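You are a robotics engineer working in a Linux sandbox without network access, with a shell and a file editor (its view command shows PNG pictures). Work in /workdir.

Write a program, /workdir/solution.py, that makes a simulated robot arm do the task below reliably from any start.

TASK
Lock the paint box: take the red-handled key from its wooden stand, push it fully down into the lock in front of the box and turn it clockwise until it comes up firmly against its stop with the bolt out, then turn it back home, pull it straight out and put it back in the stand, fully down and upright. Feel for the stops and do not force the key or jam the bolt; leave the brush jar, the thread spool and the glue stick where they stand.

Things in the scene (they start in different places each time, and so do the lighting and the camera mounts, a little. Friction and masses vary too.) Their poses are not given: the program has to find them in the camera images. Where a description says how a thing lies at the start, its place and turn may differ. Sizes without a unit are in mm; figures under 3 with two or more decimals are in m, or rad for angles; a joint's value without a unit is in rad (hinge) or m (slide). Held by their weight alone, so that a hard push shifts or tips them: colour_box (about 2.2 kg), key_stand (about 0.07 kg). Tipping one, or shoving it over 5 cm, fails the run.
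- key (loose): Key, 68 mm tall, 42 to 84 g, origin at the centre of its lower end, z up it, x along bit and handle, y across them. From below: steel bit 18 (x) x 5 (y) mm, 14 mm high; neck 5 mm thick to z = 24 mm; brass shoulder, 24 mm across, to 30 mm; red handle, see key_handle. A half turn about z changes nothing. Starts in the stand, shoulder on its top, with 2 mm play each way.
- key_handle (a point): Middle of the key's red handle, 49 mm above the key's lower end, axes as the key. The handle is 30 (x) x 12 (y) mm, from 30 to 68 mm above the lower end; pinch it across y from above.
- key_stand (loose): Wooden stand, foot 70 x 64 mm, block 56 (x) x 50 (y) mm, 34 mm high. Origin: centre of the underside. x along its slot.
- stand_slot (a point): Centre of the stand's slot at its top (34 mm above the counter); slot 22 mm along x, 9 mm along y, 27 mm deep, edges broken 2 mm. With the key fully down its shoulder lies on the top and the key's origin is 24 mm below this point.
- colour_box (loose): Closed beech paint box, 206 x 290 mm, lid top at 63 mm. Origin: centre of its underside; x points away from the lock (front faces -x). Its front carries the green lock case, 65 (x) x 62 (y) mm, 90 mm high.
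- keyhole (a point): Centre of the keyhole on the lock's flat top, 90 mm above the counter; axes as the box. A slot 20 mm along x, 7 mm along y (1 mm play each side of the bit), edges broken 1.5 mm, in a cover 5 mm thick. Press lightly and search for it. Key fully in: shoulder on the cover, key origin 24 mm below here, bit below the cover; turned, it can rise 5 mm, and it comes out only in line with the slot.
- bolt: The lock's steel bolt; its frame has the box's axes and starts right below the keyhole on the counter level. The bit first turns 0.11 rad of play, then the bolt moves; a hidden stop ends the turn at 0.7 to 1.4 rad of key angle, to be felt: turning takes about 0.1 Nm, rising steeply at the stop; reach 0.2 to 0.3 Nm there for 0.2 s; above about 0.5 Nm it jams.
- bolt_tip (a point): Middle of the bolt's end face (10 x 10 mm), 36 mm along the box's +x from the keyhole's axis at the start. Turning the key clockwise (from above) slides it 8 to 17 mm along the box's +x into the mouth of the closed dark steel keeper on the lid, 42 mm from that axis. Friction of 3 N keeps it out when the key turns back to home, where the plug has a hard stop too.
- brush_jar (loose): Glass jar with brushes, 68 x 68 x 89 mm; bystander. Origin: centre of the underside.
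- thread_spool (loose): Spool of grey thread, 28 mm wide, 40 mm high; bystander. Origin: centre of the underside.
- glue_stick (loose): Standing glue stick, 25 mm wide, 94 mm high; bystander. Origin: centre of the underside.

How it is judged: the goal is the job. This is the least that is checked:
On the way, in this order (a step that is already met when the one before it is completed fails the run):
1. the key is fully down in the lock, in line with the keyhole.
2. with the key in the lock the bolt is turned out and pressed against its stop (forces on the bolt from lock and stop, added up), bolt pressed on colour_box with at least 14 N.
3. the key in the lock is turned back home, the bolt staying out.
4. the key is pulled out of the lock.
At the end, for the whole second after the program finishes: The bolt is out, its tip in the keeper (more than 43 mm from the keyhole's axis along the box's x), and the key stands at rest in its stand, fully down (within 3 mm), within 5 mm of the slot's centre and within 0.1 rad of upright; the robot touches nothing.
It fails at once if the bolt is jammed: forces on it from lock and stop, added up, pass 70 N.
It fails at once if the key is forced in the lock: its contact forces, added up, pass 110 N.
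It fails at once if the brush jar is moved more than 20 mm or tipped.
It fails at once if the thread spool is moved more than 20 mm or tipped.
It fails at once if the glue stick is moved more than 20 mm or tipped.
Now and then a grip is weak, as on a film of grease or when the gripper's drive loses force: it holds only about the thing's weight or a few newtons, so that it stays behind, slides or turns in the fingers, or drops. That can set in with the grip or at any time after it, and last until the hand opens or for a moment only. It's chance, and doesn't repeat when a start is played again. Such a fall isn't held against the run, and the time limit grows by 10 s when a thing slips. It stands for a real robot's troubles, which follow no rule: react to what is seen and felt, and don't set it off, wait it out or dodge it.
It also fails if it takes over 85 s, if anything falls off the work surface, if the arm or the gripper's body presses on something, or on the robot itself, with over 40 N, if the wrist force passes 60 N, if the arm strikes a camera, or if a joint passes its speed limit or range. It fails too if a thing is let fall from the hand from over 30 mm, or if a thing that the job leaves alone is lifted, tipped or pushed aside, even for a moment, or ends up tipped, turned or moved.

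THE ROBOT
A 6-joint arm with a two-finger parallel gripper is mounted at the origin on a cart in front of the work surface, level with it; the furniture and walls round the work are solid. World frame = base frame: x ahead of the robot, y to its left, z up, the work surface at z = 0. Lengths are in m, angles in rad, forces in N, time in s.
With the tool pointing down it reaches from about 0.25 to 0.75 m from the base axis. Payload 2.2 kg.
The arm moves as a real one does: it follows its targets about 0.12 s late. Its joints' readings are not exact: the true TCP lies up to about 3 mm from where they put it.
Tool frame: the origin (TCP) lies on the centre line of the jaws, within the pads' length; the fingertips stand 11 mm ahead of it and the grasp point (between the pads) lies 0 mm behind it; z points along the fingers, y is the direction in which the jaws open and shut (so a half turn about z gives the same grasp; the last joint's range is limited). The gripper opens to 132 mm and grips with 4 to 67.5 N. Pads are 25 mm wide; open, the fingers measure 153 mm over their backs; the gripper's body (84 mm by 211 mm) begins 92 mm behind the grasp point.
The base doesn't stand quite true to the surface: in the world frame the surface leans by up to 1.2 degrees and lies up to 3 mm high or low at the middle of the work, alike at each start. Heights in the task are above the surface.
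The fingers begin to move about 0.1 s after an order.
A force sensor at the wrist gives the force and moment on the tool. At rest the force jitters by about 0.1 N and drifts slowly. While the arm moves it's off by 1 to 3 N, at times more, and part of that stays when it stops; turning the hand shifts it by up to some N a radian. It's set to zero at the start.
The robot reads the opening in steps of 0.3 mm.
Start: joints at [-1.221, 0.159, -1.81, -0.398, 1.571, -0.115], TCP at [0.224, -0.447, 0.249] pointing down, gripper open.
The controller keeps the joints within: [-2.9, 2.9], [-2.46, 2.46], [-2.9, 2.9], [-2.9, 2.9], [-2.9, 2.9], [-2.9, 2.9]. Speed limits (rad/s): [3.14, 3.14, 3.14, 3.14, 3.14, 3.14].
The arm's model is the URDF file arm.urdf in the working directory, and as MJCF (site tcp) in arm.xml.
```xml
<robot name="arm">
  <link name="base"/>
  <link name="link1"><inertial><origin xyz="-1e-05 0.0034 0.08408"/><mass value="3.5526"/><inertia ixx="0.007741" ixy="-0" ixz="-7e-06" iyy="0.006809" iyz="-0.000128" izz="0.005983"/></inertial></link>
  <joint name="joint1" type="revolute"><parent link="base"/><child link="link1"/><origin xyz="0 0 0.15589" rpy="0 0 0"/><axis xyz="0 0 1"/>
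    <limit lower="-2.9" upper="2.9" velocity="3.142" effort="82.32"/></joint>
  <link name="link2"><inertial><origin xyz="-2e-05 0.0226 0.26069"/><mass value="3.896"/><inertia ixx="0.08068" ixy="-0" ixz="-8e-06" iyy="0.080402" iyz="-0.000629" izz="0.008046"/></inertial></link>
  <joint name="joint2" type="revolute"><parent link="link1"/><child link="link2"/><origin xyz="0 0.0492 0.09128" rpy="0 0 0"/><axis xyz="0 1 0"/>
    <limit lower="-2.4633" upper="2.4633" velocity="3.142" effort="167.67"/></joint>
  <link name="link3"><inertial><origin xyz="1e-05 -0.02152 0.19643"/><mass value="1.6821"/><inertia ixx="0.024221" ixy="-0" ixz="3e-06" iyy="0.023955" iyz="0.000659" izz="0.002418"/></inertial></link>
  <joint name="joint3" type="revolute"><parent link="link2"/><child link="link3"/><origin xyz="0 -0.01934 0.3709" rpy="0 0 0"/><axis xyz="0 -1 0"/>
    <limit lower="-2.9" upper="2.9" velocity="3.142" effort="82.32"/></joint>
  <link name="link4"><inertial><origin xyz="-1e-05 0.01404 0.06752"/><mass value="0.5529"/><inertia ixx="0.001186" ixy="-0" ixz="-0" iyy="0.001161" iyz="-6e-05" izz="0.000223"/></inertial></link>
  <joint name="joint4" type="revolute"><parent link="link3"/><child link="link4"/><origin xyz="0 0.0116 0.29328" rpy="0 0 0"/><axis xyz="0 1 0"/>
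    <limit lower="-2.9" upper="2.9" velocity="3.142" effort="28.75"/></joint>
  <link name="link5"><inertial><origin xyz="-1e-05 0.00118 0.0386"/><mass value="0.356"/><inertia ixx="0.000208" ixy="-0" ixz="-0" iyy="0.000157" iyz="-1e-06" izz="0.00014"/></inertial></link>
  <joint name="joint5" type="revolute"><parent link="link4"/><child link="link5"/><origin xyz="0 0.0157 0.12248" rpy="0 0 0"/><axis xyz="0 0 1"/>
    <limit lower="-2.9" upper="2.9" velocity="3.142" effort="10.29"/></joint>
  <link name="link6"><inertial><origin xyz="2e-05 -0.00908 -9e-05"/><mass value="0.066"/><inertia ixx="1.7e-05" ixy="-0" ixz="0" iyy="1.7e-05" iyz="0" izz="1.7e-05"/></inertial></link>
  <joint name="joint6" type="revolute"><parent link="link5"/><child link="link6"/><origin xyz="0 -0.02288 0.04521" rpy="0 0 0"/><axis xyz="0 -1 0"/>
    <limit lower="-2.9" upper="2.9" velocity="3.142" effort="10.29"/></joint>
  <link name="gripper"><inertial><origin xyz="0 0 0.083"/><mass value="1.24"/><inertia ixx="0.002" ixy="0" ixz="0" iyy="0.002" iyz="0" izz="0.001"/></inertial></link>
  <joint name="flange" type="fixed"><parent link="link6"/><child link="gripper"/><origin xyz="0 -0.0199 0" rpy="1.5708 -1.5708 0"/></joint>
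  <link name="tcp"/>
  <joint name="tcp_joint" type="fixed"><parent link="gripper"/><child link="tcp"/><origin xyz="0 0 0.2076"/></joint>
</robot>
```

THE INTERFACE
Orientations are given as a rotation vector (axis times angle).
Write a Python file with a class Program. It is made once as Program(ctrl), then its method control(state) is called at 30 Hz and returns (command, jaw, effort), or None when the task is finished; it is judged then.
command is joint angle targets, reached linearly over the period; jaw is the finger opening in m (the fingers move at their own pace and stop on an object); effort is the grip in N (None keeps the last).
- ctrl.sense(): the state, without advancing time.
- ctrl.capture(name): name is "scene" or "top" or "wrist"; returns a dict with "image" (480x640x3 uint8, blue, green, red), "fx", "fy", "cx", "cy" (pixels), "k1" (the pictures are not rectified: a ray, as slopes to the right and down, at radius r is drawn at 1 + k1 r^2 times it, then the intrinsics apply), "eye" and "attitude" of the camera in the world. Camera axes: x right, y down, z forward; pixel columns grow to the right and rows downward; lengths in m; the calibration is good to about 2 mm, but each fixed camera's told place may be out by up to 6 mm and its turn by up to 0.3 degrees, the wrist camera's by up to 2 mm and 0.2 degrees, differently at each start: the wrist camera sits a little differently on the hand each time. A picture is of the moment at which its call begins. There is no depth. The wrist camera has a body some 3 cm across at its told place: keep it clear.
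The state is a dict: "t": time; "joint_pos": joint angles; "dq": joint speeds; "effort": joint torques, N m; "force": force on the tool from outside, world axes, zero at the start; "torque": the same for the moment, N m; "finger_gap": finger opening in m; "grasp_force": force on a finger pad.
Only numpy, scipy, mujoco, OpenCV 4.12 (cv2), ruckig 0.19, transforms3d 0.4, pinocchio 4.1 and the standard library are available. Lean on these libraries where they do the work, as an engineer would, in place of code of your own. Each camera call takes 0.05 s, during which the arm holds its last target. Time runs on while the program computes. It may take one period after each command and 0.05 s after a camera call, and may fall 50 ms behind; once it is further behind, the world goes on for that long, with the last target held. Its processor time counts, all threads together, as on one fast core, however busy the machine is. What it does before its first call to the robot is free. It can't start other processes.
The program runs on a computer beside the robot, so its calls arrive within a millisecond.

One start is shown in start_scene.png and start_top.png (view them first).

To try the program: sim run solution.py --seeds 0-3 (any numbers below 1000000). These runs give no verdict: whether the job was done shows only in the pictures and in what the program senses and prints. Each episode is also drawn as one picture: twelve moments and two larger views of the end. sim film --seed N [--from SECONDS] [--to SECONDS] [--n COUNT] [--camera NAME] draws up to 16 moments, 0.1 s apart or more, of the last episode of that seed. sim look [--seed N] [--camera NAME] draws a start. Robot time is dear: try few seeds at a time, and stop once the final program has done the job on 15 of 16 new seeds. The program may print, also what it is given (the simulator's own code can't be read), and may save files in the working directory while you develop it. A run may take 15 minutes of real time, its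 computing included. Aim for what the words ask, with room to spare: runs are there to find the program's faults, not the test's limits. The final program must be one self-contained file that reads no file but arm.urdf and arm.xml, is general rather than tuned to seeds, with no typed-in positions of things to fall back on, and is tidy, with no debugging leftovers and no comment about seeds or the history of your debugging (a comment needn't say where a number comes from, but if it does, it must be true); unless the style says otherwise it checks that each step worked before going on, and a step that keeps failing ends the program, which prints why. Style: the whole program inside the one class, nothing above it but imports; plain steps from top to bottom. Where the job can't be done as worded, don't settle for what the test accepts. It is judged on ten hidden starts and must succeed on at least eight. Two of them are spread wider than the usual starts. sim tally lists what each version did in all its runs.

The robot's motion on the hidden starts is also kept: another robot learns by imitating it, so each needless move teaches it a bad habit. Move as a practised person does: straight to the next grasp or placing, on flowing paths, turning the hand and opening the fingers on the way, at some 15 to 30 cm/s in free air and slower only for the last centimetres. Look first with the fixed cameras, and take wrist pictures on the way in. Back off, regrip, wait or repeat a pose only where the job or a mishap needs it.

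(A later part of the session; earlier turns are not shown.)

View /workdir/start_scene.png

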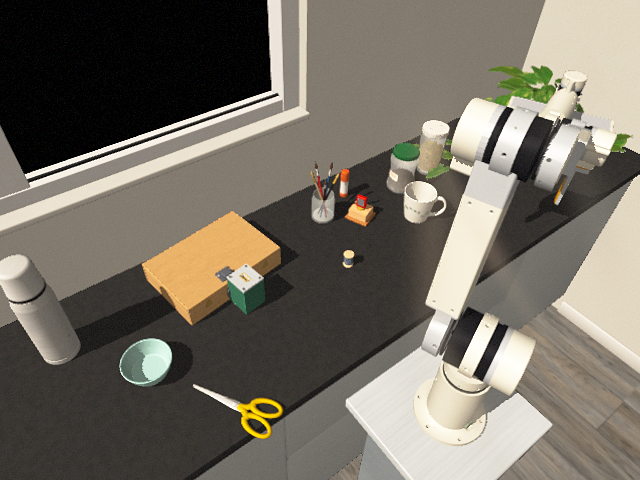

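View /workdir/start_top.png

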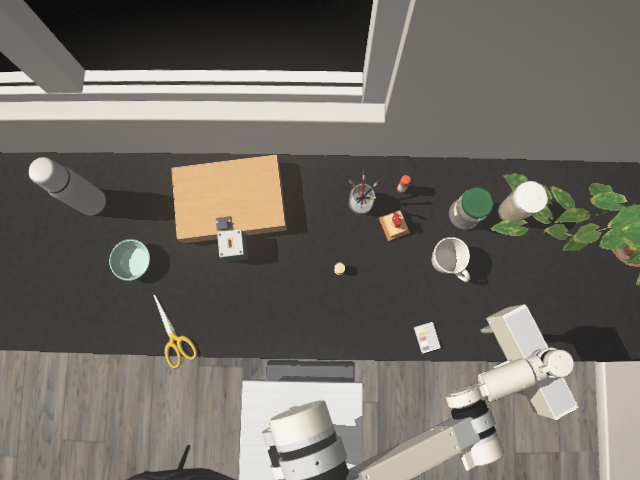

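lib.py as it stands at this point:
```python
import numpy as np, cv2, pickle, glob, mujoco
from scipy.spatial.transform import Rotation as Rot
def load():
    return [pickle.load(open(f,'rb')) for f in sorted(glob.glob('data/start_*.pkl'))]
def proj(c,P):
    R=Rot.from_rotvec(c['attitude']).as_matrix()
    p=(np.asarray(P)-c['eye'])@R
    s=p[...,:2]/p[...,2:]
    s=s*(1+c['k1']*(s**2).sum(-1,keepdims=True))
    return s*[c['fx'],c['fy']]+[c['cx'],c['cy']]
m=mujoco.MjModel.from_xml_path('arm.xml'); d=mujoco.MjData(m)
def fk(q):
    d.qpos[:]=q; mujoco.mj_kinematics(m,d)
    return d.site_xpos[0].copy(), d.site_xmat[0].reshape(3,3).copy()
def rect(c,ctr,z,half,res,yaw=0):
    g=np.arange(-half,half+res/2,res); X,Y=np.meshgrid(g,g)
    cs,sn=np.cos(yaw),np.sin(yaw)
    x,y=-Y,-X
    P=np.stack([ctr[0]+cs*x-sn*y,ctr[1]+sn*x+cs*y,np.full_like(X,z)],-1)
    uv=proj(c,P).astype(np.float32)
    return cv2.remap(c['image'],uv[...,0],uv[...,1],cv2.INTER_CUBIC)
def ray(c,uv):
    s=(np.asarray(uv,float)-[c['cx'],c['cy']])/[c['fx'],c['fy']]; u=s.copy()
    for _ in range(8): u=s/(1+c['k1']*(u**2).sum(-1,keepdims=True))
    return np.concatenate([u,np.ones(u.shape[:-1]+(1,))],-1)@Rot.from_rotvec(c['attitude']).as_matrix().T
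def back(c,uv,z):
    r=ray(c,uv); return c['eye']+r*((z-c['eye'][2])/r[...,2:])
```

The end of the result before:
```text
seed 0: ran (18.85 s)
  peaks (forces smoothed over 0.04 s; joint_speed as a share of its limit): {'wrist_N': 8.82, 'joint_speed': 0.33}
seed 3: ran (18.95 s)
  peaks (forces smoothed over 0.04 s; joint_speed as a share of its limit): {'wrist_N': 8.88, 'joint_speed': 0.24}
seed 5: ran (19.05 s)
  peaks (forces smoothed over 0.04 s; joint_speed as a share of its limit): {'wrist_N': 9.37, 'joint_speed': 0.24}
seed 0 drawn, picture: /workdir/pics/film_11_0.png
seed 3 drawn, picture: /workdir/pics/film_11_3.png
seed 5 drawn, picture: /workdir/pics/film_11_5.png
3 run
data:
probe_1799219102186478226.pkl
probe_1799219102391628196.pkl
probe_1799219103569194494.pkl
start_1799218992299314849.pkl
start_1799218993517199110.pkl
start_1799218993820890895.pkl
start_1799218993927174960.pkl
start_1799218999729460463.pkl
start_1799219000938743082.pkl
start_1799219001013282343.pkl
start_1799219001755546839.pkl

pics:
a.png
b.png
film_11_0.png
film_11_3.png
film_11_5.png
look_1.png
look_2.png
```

```bash
cd /workdir; python - <<'E'
from lib import *
for j,f in enumerate(sorted(glob.glob('data/probe_*'))):
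    log,pics=pickle.load(open(f,'rb'))
    ims=[]
    for c in pics[2:]:
        im=c['image'].copy(); cv2.putText(im,c['tag'],(5,20),0,.7,(0,255,0),2); ims.append(im)
        p,R=fk(c['st']['joint_pos']); print(c['tag'],p.round(4),(R.T@(c['eye']-p)).round(4))
    ims=[ims[i] for i in (1,2,3,4,5,6,7,8,10,11,12,14)]
    cv2.imwrite('pics/p%d.png'%j,np.vstack([np.hstack(ims[i:i+3]) for i in range(0,12,3)]))
E
python -c "import matplotlib; print(matplotlib.__version__)"
```

View /workdir/pics/p0.png

View /workdir/pics/film_11_0.png

```text
mv [ 0.3349 -0.3768  0.2141] [ 0.078   0.0207 -0.1864]
mv [ 0.4181 -0.3198  0.1806] [ 0.078   0.0207 -0.1864]
mv [ 0.4815 -0.2798  0.1587] [ 0.078   0.0207 -0.1864]
k15 [ 0.5065 -0.2673  0.1501] [ 0.078   0.0207 -0.1864]
k11 [ 0.5063 -0.2628  0.11  ] [ 0.078   0.0207 -0.1864]
k6 [ 0.5062 -0.2627  0.057 ] [ 0.078   0.0207 -0.1864]
grip [ 0.5062 -0.2627  0.057 ] [ 0.078   0.0207 -0.1864]
lift [ 0.5055 -0.2622  0.1786] [ 0.078   0.0207 -0.1864]
mv [4.824e-01 2.000e-04 1.806e-01] [ 0.078   0.0207 -0.1864]
mv [0.4701 0.1069 0.1815] [ 0.078   0.0207 -0.1864]
mv [0.4664 0.1659 0.1819] [ 0.078   0.0207 -0.1864]
l18 [0.4664 0.1766 0.18  ] [ 0.078   0.0207 -0.1864]
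l15 [0.4666 0.1767 0.1499] [ 0.078   0.0207 -0.1864]
side [0.4662 0.1909 0.1499] [ 0.078   0.0207 -0.1864]
touch [0.4672 0.1912 0.1322] [ 0.078   0.0207 -0.1864]
mv [ 0.328  -0.3762  0.2145] [ 0.078   0.0207 -0.1864]
mv [ 0.4059 -0.3185  0.1809] [ 0.078   0.0207 -0.1864]
mv [ 0.4653 -0.2781  0.1592] [ 0.078   0.0207 -0.1864]
k15 [ 0.4891 -0.2655  0.1501] [ 0.078   0.0207 -0.1864]
k11 [ 0.4871 -0.2642  0.1101] [ 0.078   0.0207 -0.1864]
k6 [ 0.4861 -0.2657  0.057 ] [ 0.078   0.0207 -0.1864]
grip [ 0.4861 -0.2657  0.057 ] [ 0.078   0.0207 -0.1864]
lift [ 0.4853 -0.2651  0.1786] [ 0.078   0.0207 -0.1864]
mv [ 0.477  -0.0313  0.1807] [ 0.078   0.0207 -0.1864]
mv [0.471  0.0647 0.1809] [ 0.078   0.0207 -0.1864]
mv [0.47   0.1177 0.1829] [ 0.078   0.0207 -0.1864]
l18 [0.4705 0.1287 0.1801] [ 0.078   0.0207 -0.1864]
l15 [0.4708 0.1289 0.15  ] [ 0.078   0.0207 -0.1864]
side [0.4704 0.1431 0.1499] [ 0.078   0.0207 -0.1864]
touch [0.4714 0.1433 0.1328] [ 0.078   0.0207 -0.1864]
mv [ 0.3417 -0.3812  0.2128] [ 0.078   0.0207 -0.1864]
mv [ 0.431  -0.3283  0.1801] [ 0.078   0.0207 -0.1864]
mv [ 0.4988 -0.2911  0.158 ] [ 0.078   0.0207 -0.1864]
k15 [ 0.525  -0.2793  0.1502] [ 0.078   0.0207 -0.1864]
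k11 [ 0.5278 -0.2812  0.11  ] [ 0.078   0.0207 -0.1864]
k6 [ 0.5276 -0.281   0.057 ] [ 0.078   0.0207 -0.1864]
grip [ 0.5276 -0.2811  0.057 ] [ 0.078   0.0207 -0.1864]
lift [ 0.5266 -0.2812  0.1786] [ 0.078   0.0207 -0.1864]
mv [ 0.4791 -0.0121  0.1807] [ 0.078   0.0207 -0.1864]
mv [0.4593 0.098  0.1809] [ 0.078   0.0207 -0.1864]
mv [0.4471 0.1588 0.1822] [ 0.078   0.0207 -0.1864]
l18 [0.4463 0.1714 0.1801] [ 0.078   0.0207 -0.1864]
l15 [0.4465 0.1716 0.15  ] [ 0.078   0.0207 -0.1864]
side [0.4461 0.1857 0.1499] [ 0.078   0.0207 -0.1864]
touch [0.4472 0.186  0.1319] [ 0.078   0.0207 -0.1864]
Traceback (most recent call last):
  File "<string>", line 1, in <module>
    import matplotlib; print(matplotlib.__version__)
    ^^^^^^^^^^^^^^^^^
ModuleNotFoundError: No module named 'matplotlib'
```

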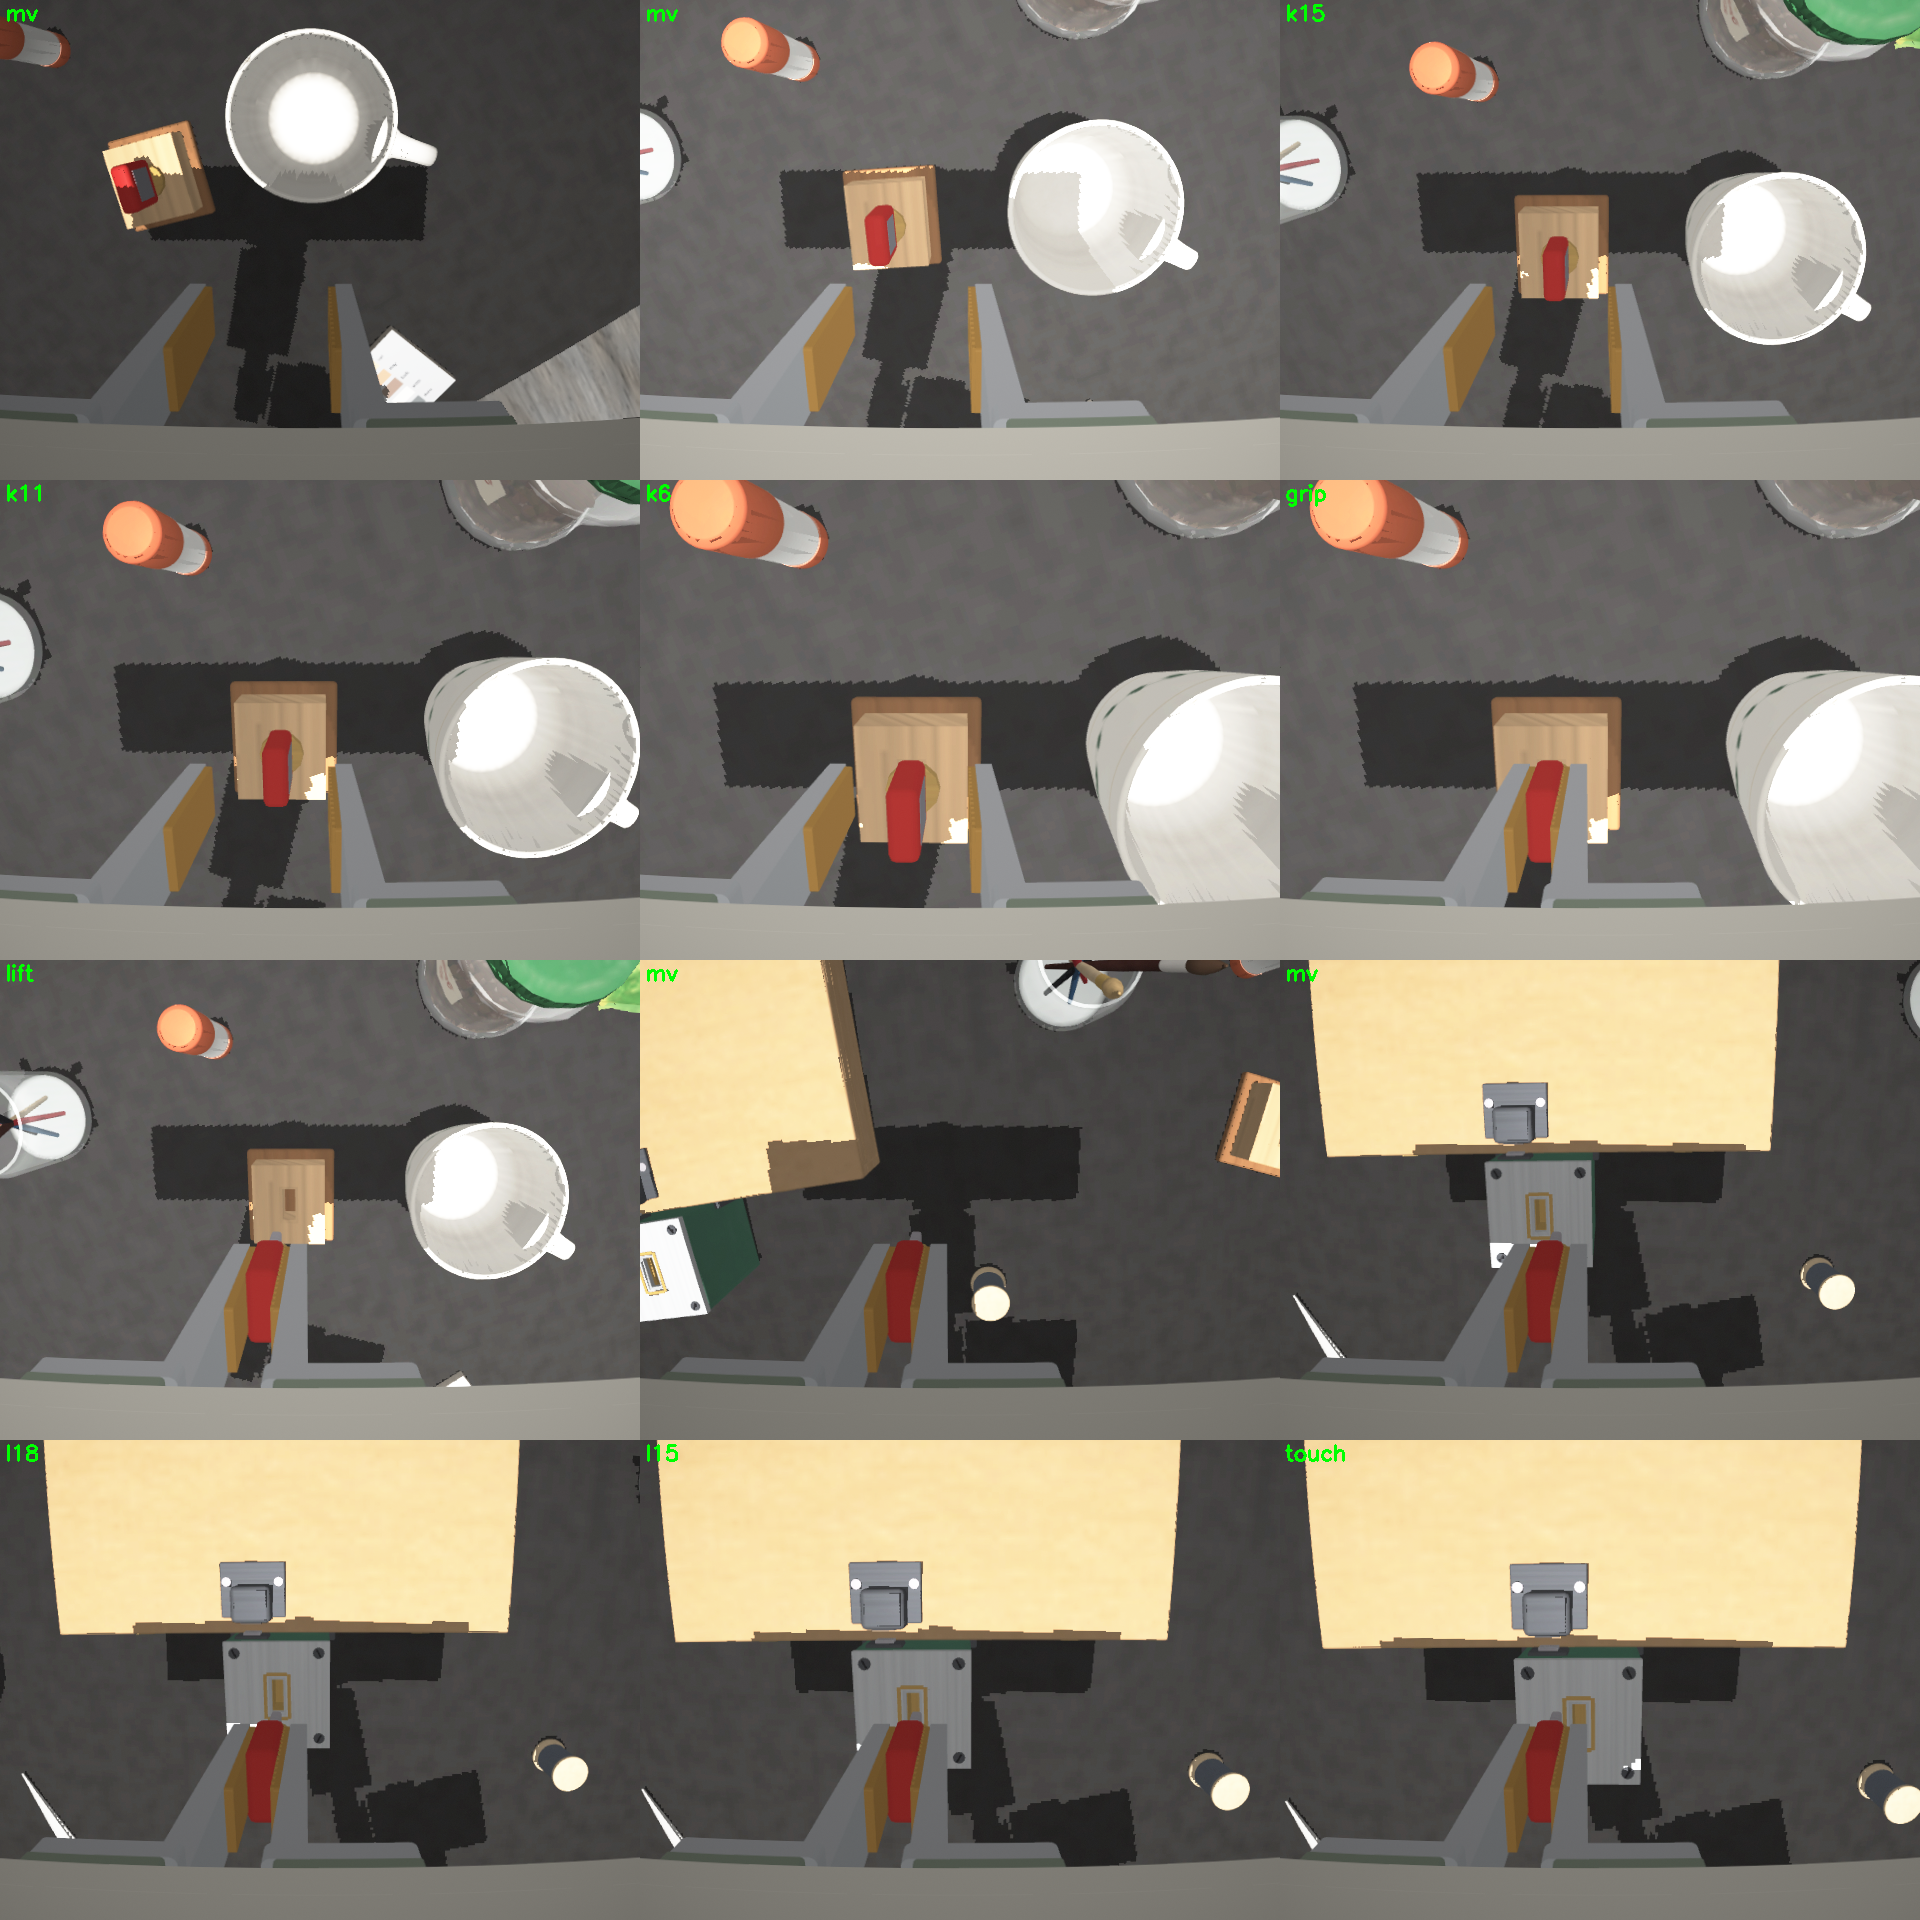

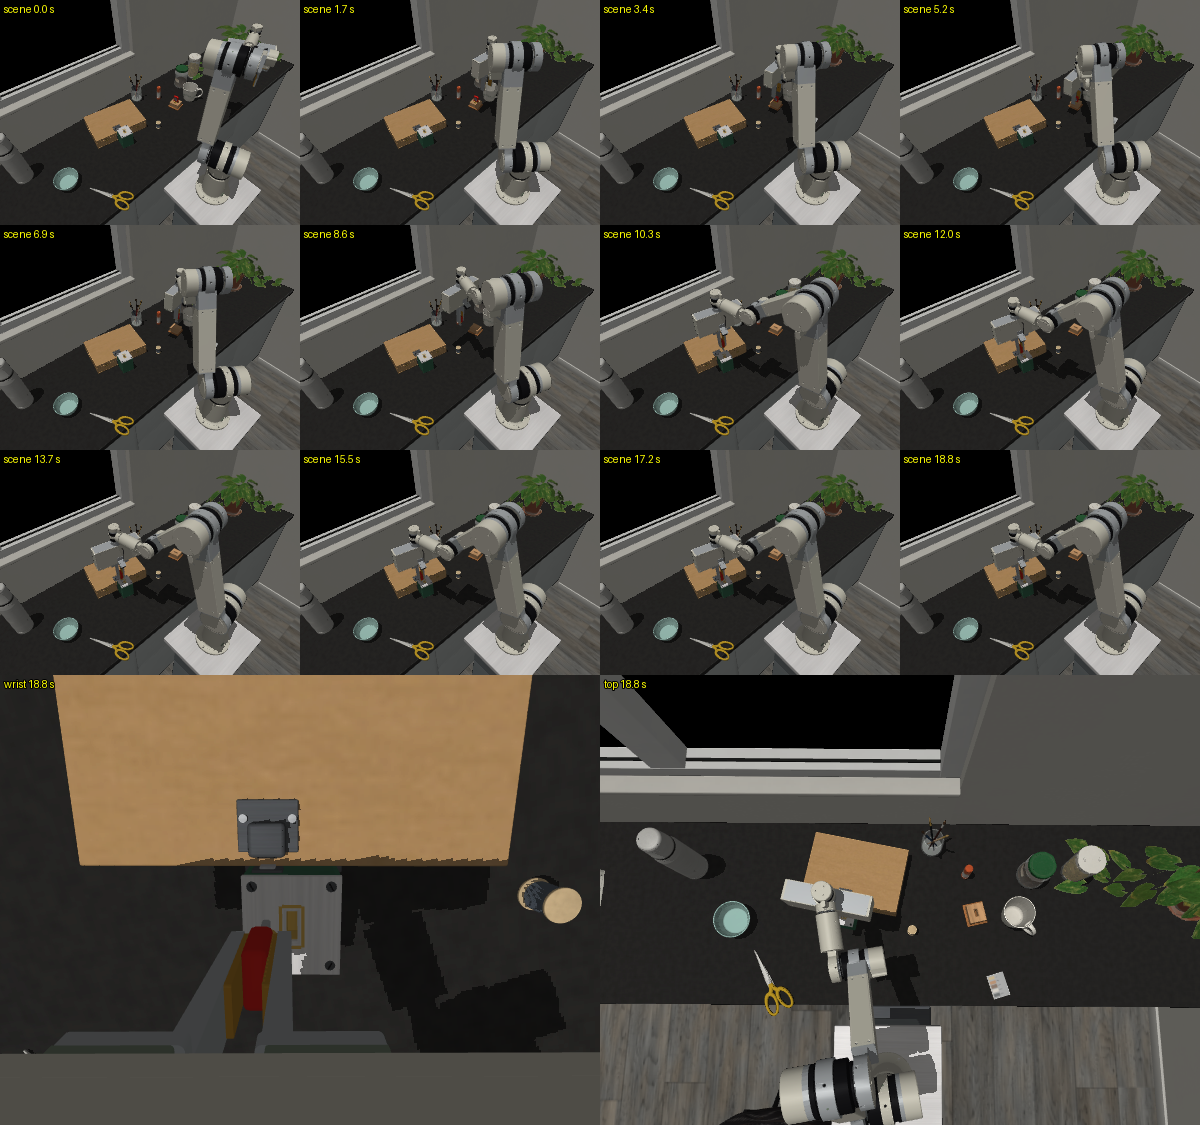

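```bash
cd /workdir; cat >> lib.py <<'E'
def plot(t,series,name,W=1600,H=200):
    out=[]
    t=np.asarray(t)
    for lab,y in series:
        y=np.asarray(y,float); y=y.reshape(len(t),-1); im=np.full((H,W,3),255,np.uint8)
        lo,hi=np.nanmin(y),np.nanmax(y); hi+=1e-9
        X=lambda v:(60+(v-t[0])/(t[-1]-t[0])*(W-70))
        Y=lambda v:(H-15-(v-lo)/(hi-lo)*(H-30))
        for s in np.arange(np.ceil(t[0]),t[-1]):
            cv2.line(im,(int(X(s)),0),(int(X(s)),H),(225,225,225)); cv2.putText(im,'%d'%s,(int(X(s)),H-2),0,.4,(0,0,0))
        for v in np.linspace(lo,hi,5):
            cv2.line(im,(60,int(Y(v))),(W,int(Y(v))),(235,235,235)); cv2.putText(im,'%.3g'%v,(0,int(Y(v))+4),0,.4,(0,0,0))
        if lo<0<hi: cv2.line(im,(60,int(Y(0))),(W,int(Y(0))),(150,150,150))
        for k in range(y.shape[1]):
            cv2.polylines(im,[np.stack([X(t),Y(y[:,k])],1).astype(np.int32)],False,[(0,0,220),(0,150,0),(220,0,0),(0,0,0)][k%4],1,cv2.LINE_AA)
        cv2.putText(im,lab,(70,14),0,.5,(0,0,0)); out.append(im)
    cv2.imwrite(name,np.vstack(out))
E
python - <<'E'
from lib import *
rows=[]
for j,f in enumerate(sorted(glob.glob('data/probe_*'))):
    log,pics=pickle.load(open(f,'rb'))
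    T={c['tag']:c for c in pics}
    rows.append(np.hstack([cv2.resize(T[k]['image'][190:420,200:340],None,fx=2.6,fy=2.6,interpolation=cv2.INTER_CUBIC) for k in ('k11','k6','lift','l18','l15')]))
    t=[l['t'] for l in log]; P=np.array([fk(l['joint_pos'])[0] for l in log]); C=np.array([l['cmd'][:3] for l in log])
    if j==0:
      plot(t,[('err mm',np.clip((P-C)*1000,-3,3)),('z',P[:,2]),('F',[l['force'] for l in log]),('T',[l['torque'] for l in log]),('Tz',[l['torque'][2] for l in log]),('gap',[l['finger_gap'] for l in log]),('gf',[l['grasp_force'] for l in log])],'pics/b.png')
      for l,p in list(zip(log,P))[-66:-25]: print(round(l['t'],3),(l['cmd'][:3]*1000).round(2),(p*1000).round(2),l['force'].round(2),l['torque'].round(3),l['finger_gap'])
cv2.imwrite('pics/a.png',np.vstack(rows))
E
```

View /workdir/pics/a.png

View /workdir/pics/b.png

```text
15.4 [466.41 190.71 133.67] [466.31 190.95 134.39] [-0.49  0.01 -1.1 ] [0.002 0.008 0.006] 0.011868
15.433 [466.41 190.71 133.5 ] [466.31 190.95 134.23] [-0.48 -0.26 -0.94] [ 0.001  0.004 -0.002] 0.011868
15.467 [466.41 190.71 133.33] [466.31 190.95 134.06] [-0.46 -0.19 -1.11] [ 0.001  0.003 -0.002] 0.011868
15.5 [466.41 190.71 133.17] [466.31 190.95 133.89] [-0.26 -0.1  -1.04] [ 0.01  -0.002 -0.002] 0.011868
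15.533 [466.41 190.71 133.  ] [466.31 190.95 133.73] [-0.29 -0.41 -1.11] [ 0.01   0.002 -0.002] 0.011868
15.567 [466.41 190.71 132.83] [466.31 190.95 133.56] [-0.39 -0.34 -1.09] [-0.003  0.005 -0.003] 0.011868
15.6 [466.41 190.71 132.67] [466.31 190.95 133.39] [-0.43  0.   -1.32] [-0.001 -0.001 -0.   ] 0.011868
15.633 [466.41 190.71 132.5 ] [466.31 190.95 133.23] [-0.17 -0.11 -0.74] [ 0.009  0.004 -0.   ] 0.011868
15.667 [466.41 190.71 132.33] [466.31 190.95 133.06] [ 0.03  0.08 -0.74] [ 0.005 -0.003 -0.   ] 0.011868
15.7 [466.41 190.71 132.17] [466.31 190.95 132.9 ] [ 0.13 -0.2  -0.97] [ 0.01  -0.    -0.001] 0.011868
15.733 [466.41 190.71 132.  ] [466.31 190.95 132.73] [ 0.07 -0.25 -0.93] [ 0.003 -0.006 -0.006] 0.011868
15.767 [466.41 190.71 131.83] [466.31 190.95 132.56] [ 0.   -0.07 -1.1 ] [ 0.001 -0.002 -0.002] 0.011868
15.8 [466.41 190.71 131.67] [466.31 190.95 132.4 ] [ 0.02 -0.19 -0.94] [ 0.006 -0.01   0.002] 0.011868
15.833 [466.41 190.71 131.5 ] [466.34 190.96 132.27] [-0.69 -0.45  0.92] [-0.039  0.143  0.006] 0.011868
15.867 [466.41 190.71 131.33] [466.51 191.01 132.27] [-0.63 -0.32  1.09] [-0.025  0.133 -0.006] 0.011868
15.9 [466.41 190.71 131.17] [466.65 191.05 132.26] [-1.04 -0.3   1.67] [-0.035  0.142 -0.004] 0.011868
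15.933 [466.41 190.71 131.17] [466.77 191.08 132.25] [-0.99 -0.47  2.96] [-0.038  0.199  0.   ] 0.011868
15.967 [466.41 190.71 131.17] [466.9  191.12 132.25] [-1.02 -0.64  3.64] [-0.044  0.226 -0.001] 0.011868
16.0 [466.41 190.71 131.17] [467.02 191.16 132.23] [-1.07 -0.58  4.55] [-0.059  0.275 -0.002] 0.011868
16.033 [466.41 190.71 131.17] [467.11 191.18 132.23] [-1.6  -0.62  4.99] [-0.058  0.315 -0.   ] 0.011868
16.067 [466.41 190.71 131.17] [467.15 191.2  132.22] [-1.87 -0.55  5.58] [-0.081  0.376 -0.002] 0.011868
16.1 [466.41 190.71 131.17] [467.17 191.2  132.22] [-1.62 -0.5   5.63] [-0.072  0.369  0.004] 0.011868
16.133 [466.41 190.71 131.17] [467.18 191.2  132.22] [-1.59 -0.6   5.71] [-0.075  0.368 -0.001] 0.011868
16.167 [466.41 190.71 131.17] [467.18 191.2  132.22] [-1.72 -0.56  5.72] [-0.074  0.38   0.   ] 0.011868
16.2 [466.41 190.71 131.17] [467.18 191.2  132.22] [-1.74 -0.6   5.75] [-0.075  0.383 -0.007] 0.011868
16.233 [466.41 190.71 131.17] [467.18 191.2  132.22] [-1.65 -0.64  5.82] [-0.088  0.386  0.004] 0.011868
16.267 [466.41 190.71 131.17] [467.18 191.2  132.22] [-1.74 -0.59  5.87] [-0.077  0.382 -0.004] 0.011868
16.3 [466.41 190.71 131.17] [467.18 191.2  132.22] [-1.66 -0.65  5.85] [-0.083  0.39  -0.004] 0.011868
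16.333 [466.41 190.71 131.17] [467.18 191.2  132.22] [-1.73 -0.63  5.82] [-0.079  0.39   0.002] 0.011868
16.367 [466.41 190.71 131.17] [467.18 191.2  132.22] [-1.77 -0.55  5.78] [-0.085  0.392 -0.005] 0.011868
16.4 [466.41 190.71 131.17] [467.18 191.2  132.22] [-1.84 -0.7   5.8 ] [-0.073  0.391  0.001] 0.011868
16.433 [466.41 190.71 131.17] [467.18 191.2  132.22] [-1.91 -0.52  5.87] [-0.074  0.395  0.002] 0.011868
16.467 [466.41 190.71 131.17] [467.18 191.2  132.22] [-1.81 -0.54  5.85] [-0.088  0.393  0.   ] 0.011868
16.5 [466.41 190.71 131.17] [467.18 191.2  132.22] [-1.78 -0.63  5.83] [-0.082  0.399 -0.006] 0.011868
16.533 [466.41 190.71 131.17] [467.18 191.2  132.22] [-1.78 -0.59  5.78] [-0.088  0.386  0.006] 0.011868
16.567 [466.41 190.71 131.17] [467.18 191.2  132.22] [-1.71 -0.54  5.84] [-0.077  0.391  0.004] 0.011868
16.6 [466.41 190.71 131.17] [467.18 191.2  132.22] [-1.88 -0.54  5.69] [-0.073  0.394 -0.008] 0.011868
16.683 [466.41 190.71 131.19] [467.18 191.2  132.22] [-1.75 -0.68  5.75] [-0.078  0.388 -0.001] 0.011868
16.717 [466.41 190.71 131.25] [467.18 191.2  132.22] [-1.76 -0.64  5.77] [-0.081  0.387 -0.014] 0.011868
16.75 [466.41 190.71 131.36] [467.18 191.2  132.22] [-1.77 -0.64  5.79] [-0.079  0.399  0.004] 0.011868
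16.783 [466.41 190.71 131.52] [467.18 191.2  132.22] [-1.75 -0.58  5.77] [-0.077  0.395 -0.006] 0.011868
```

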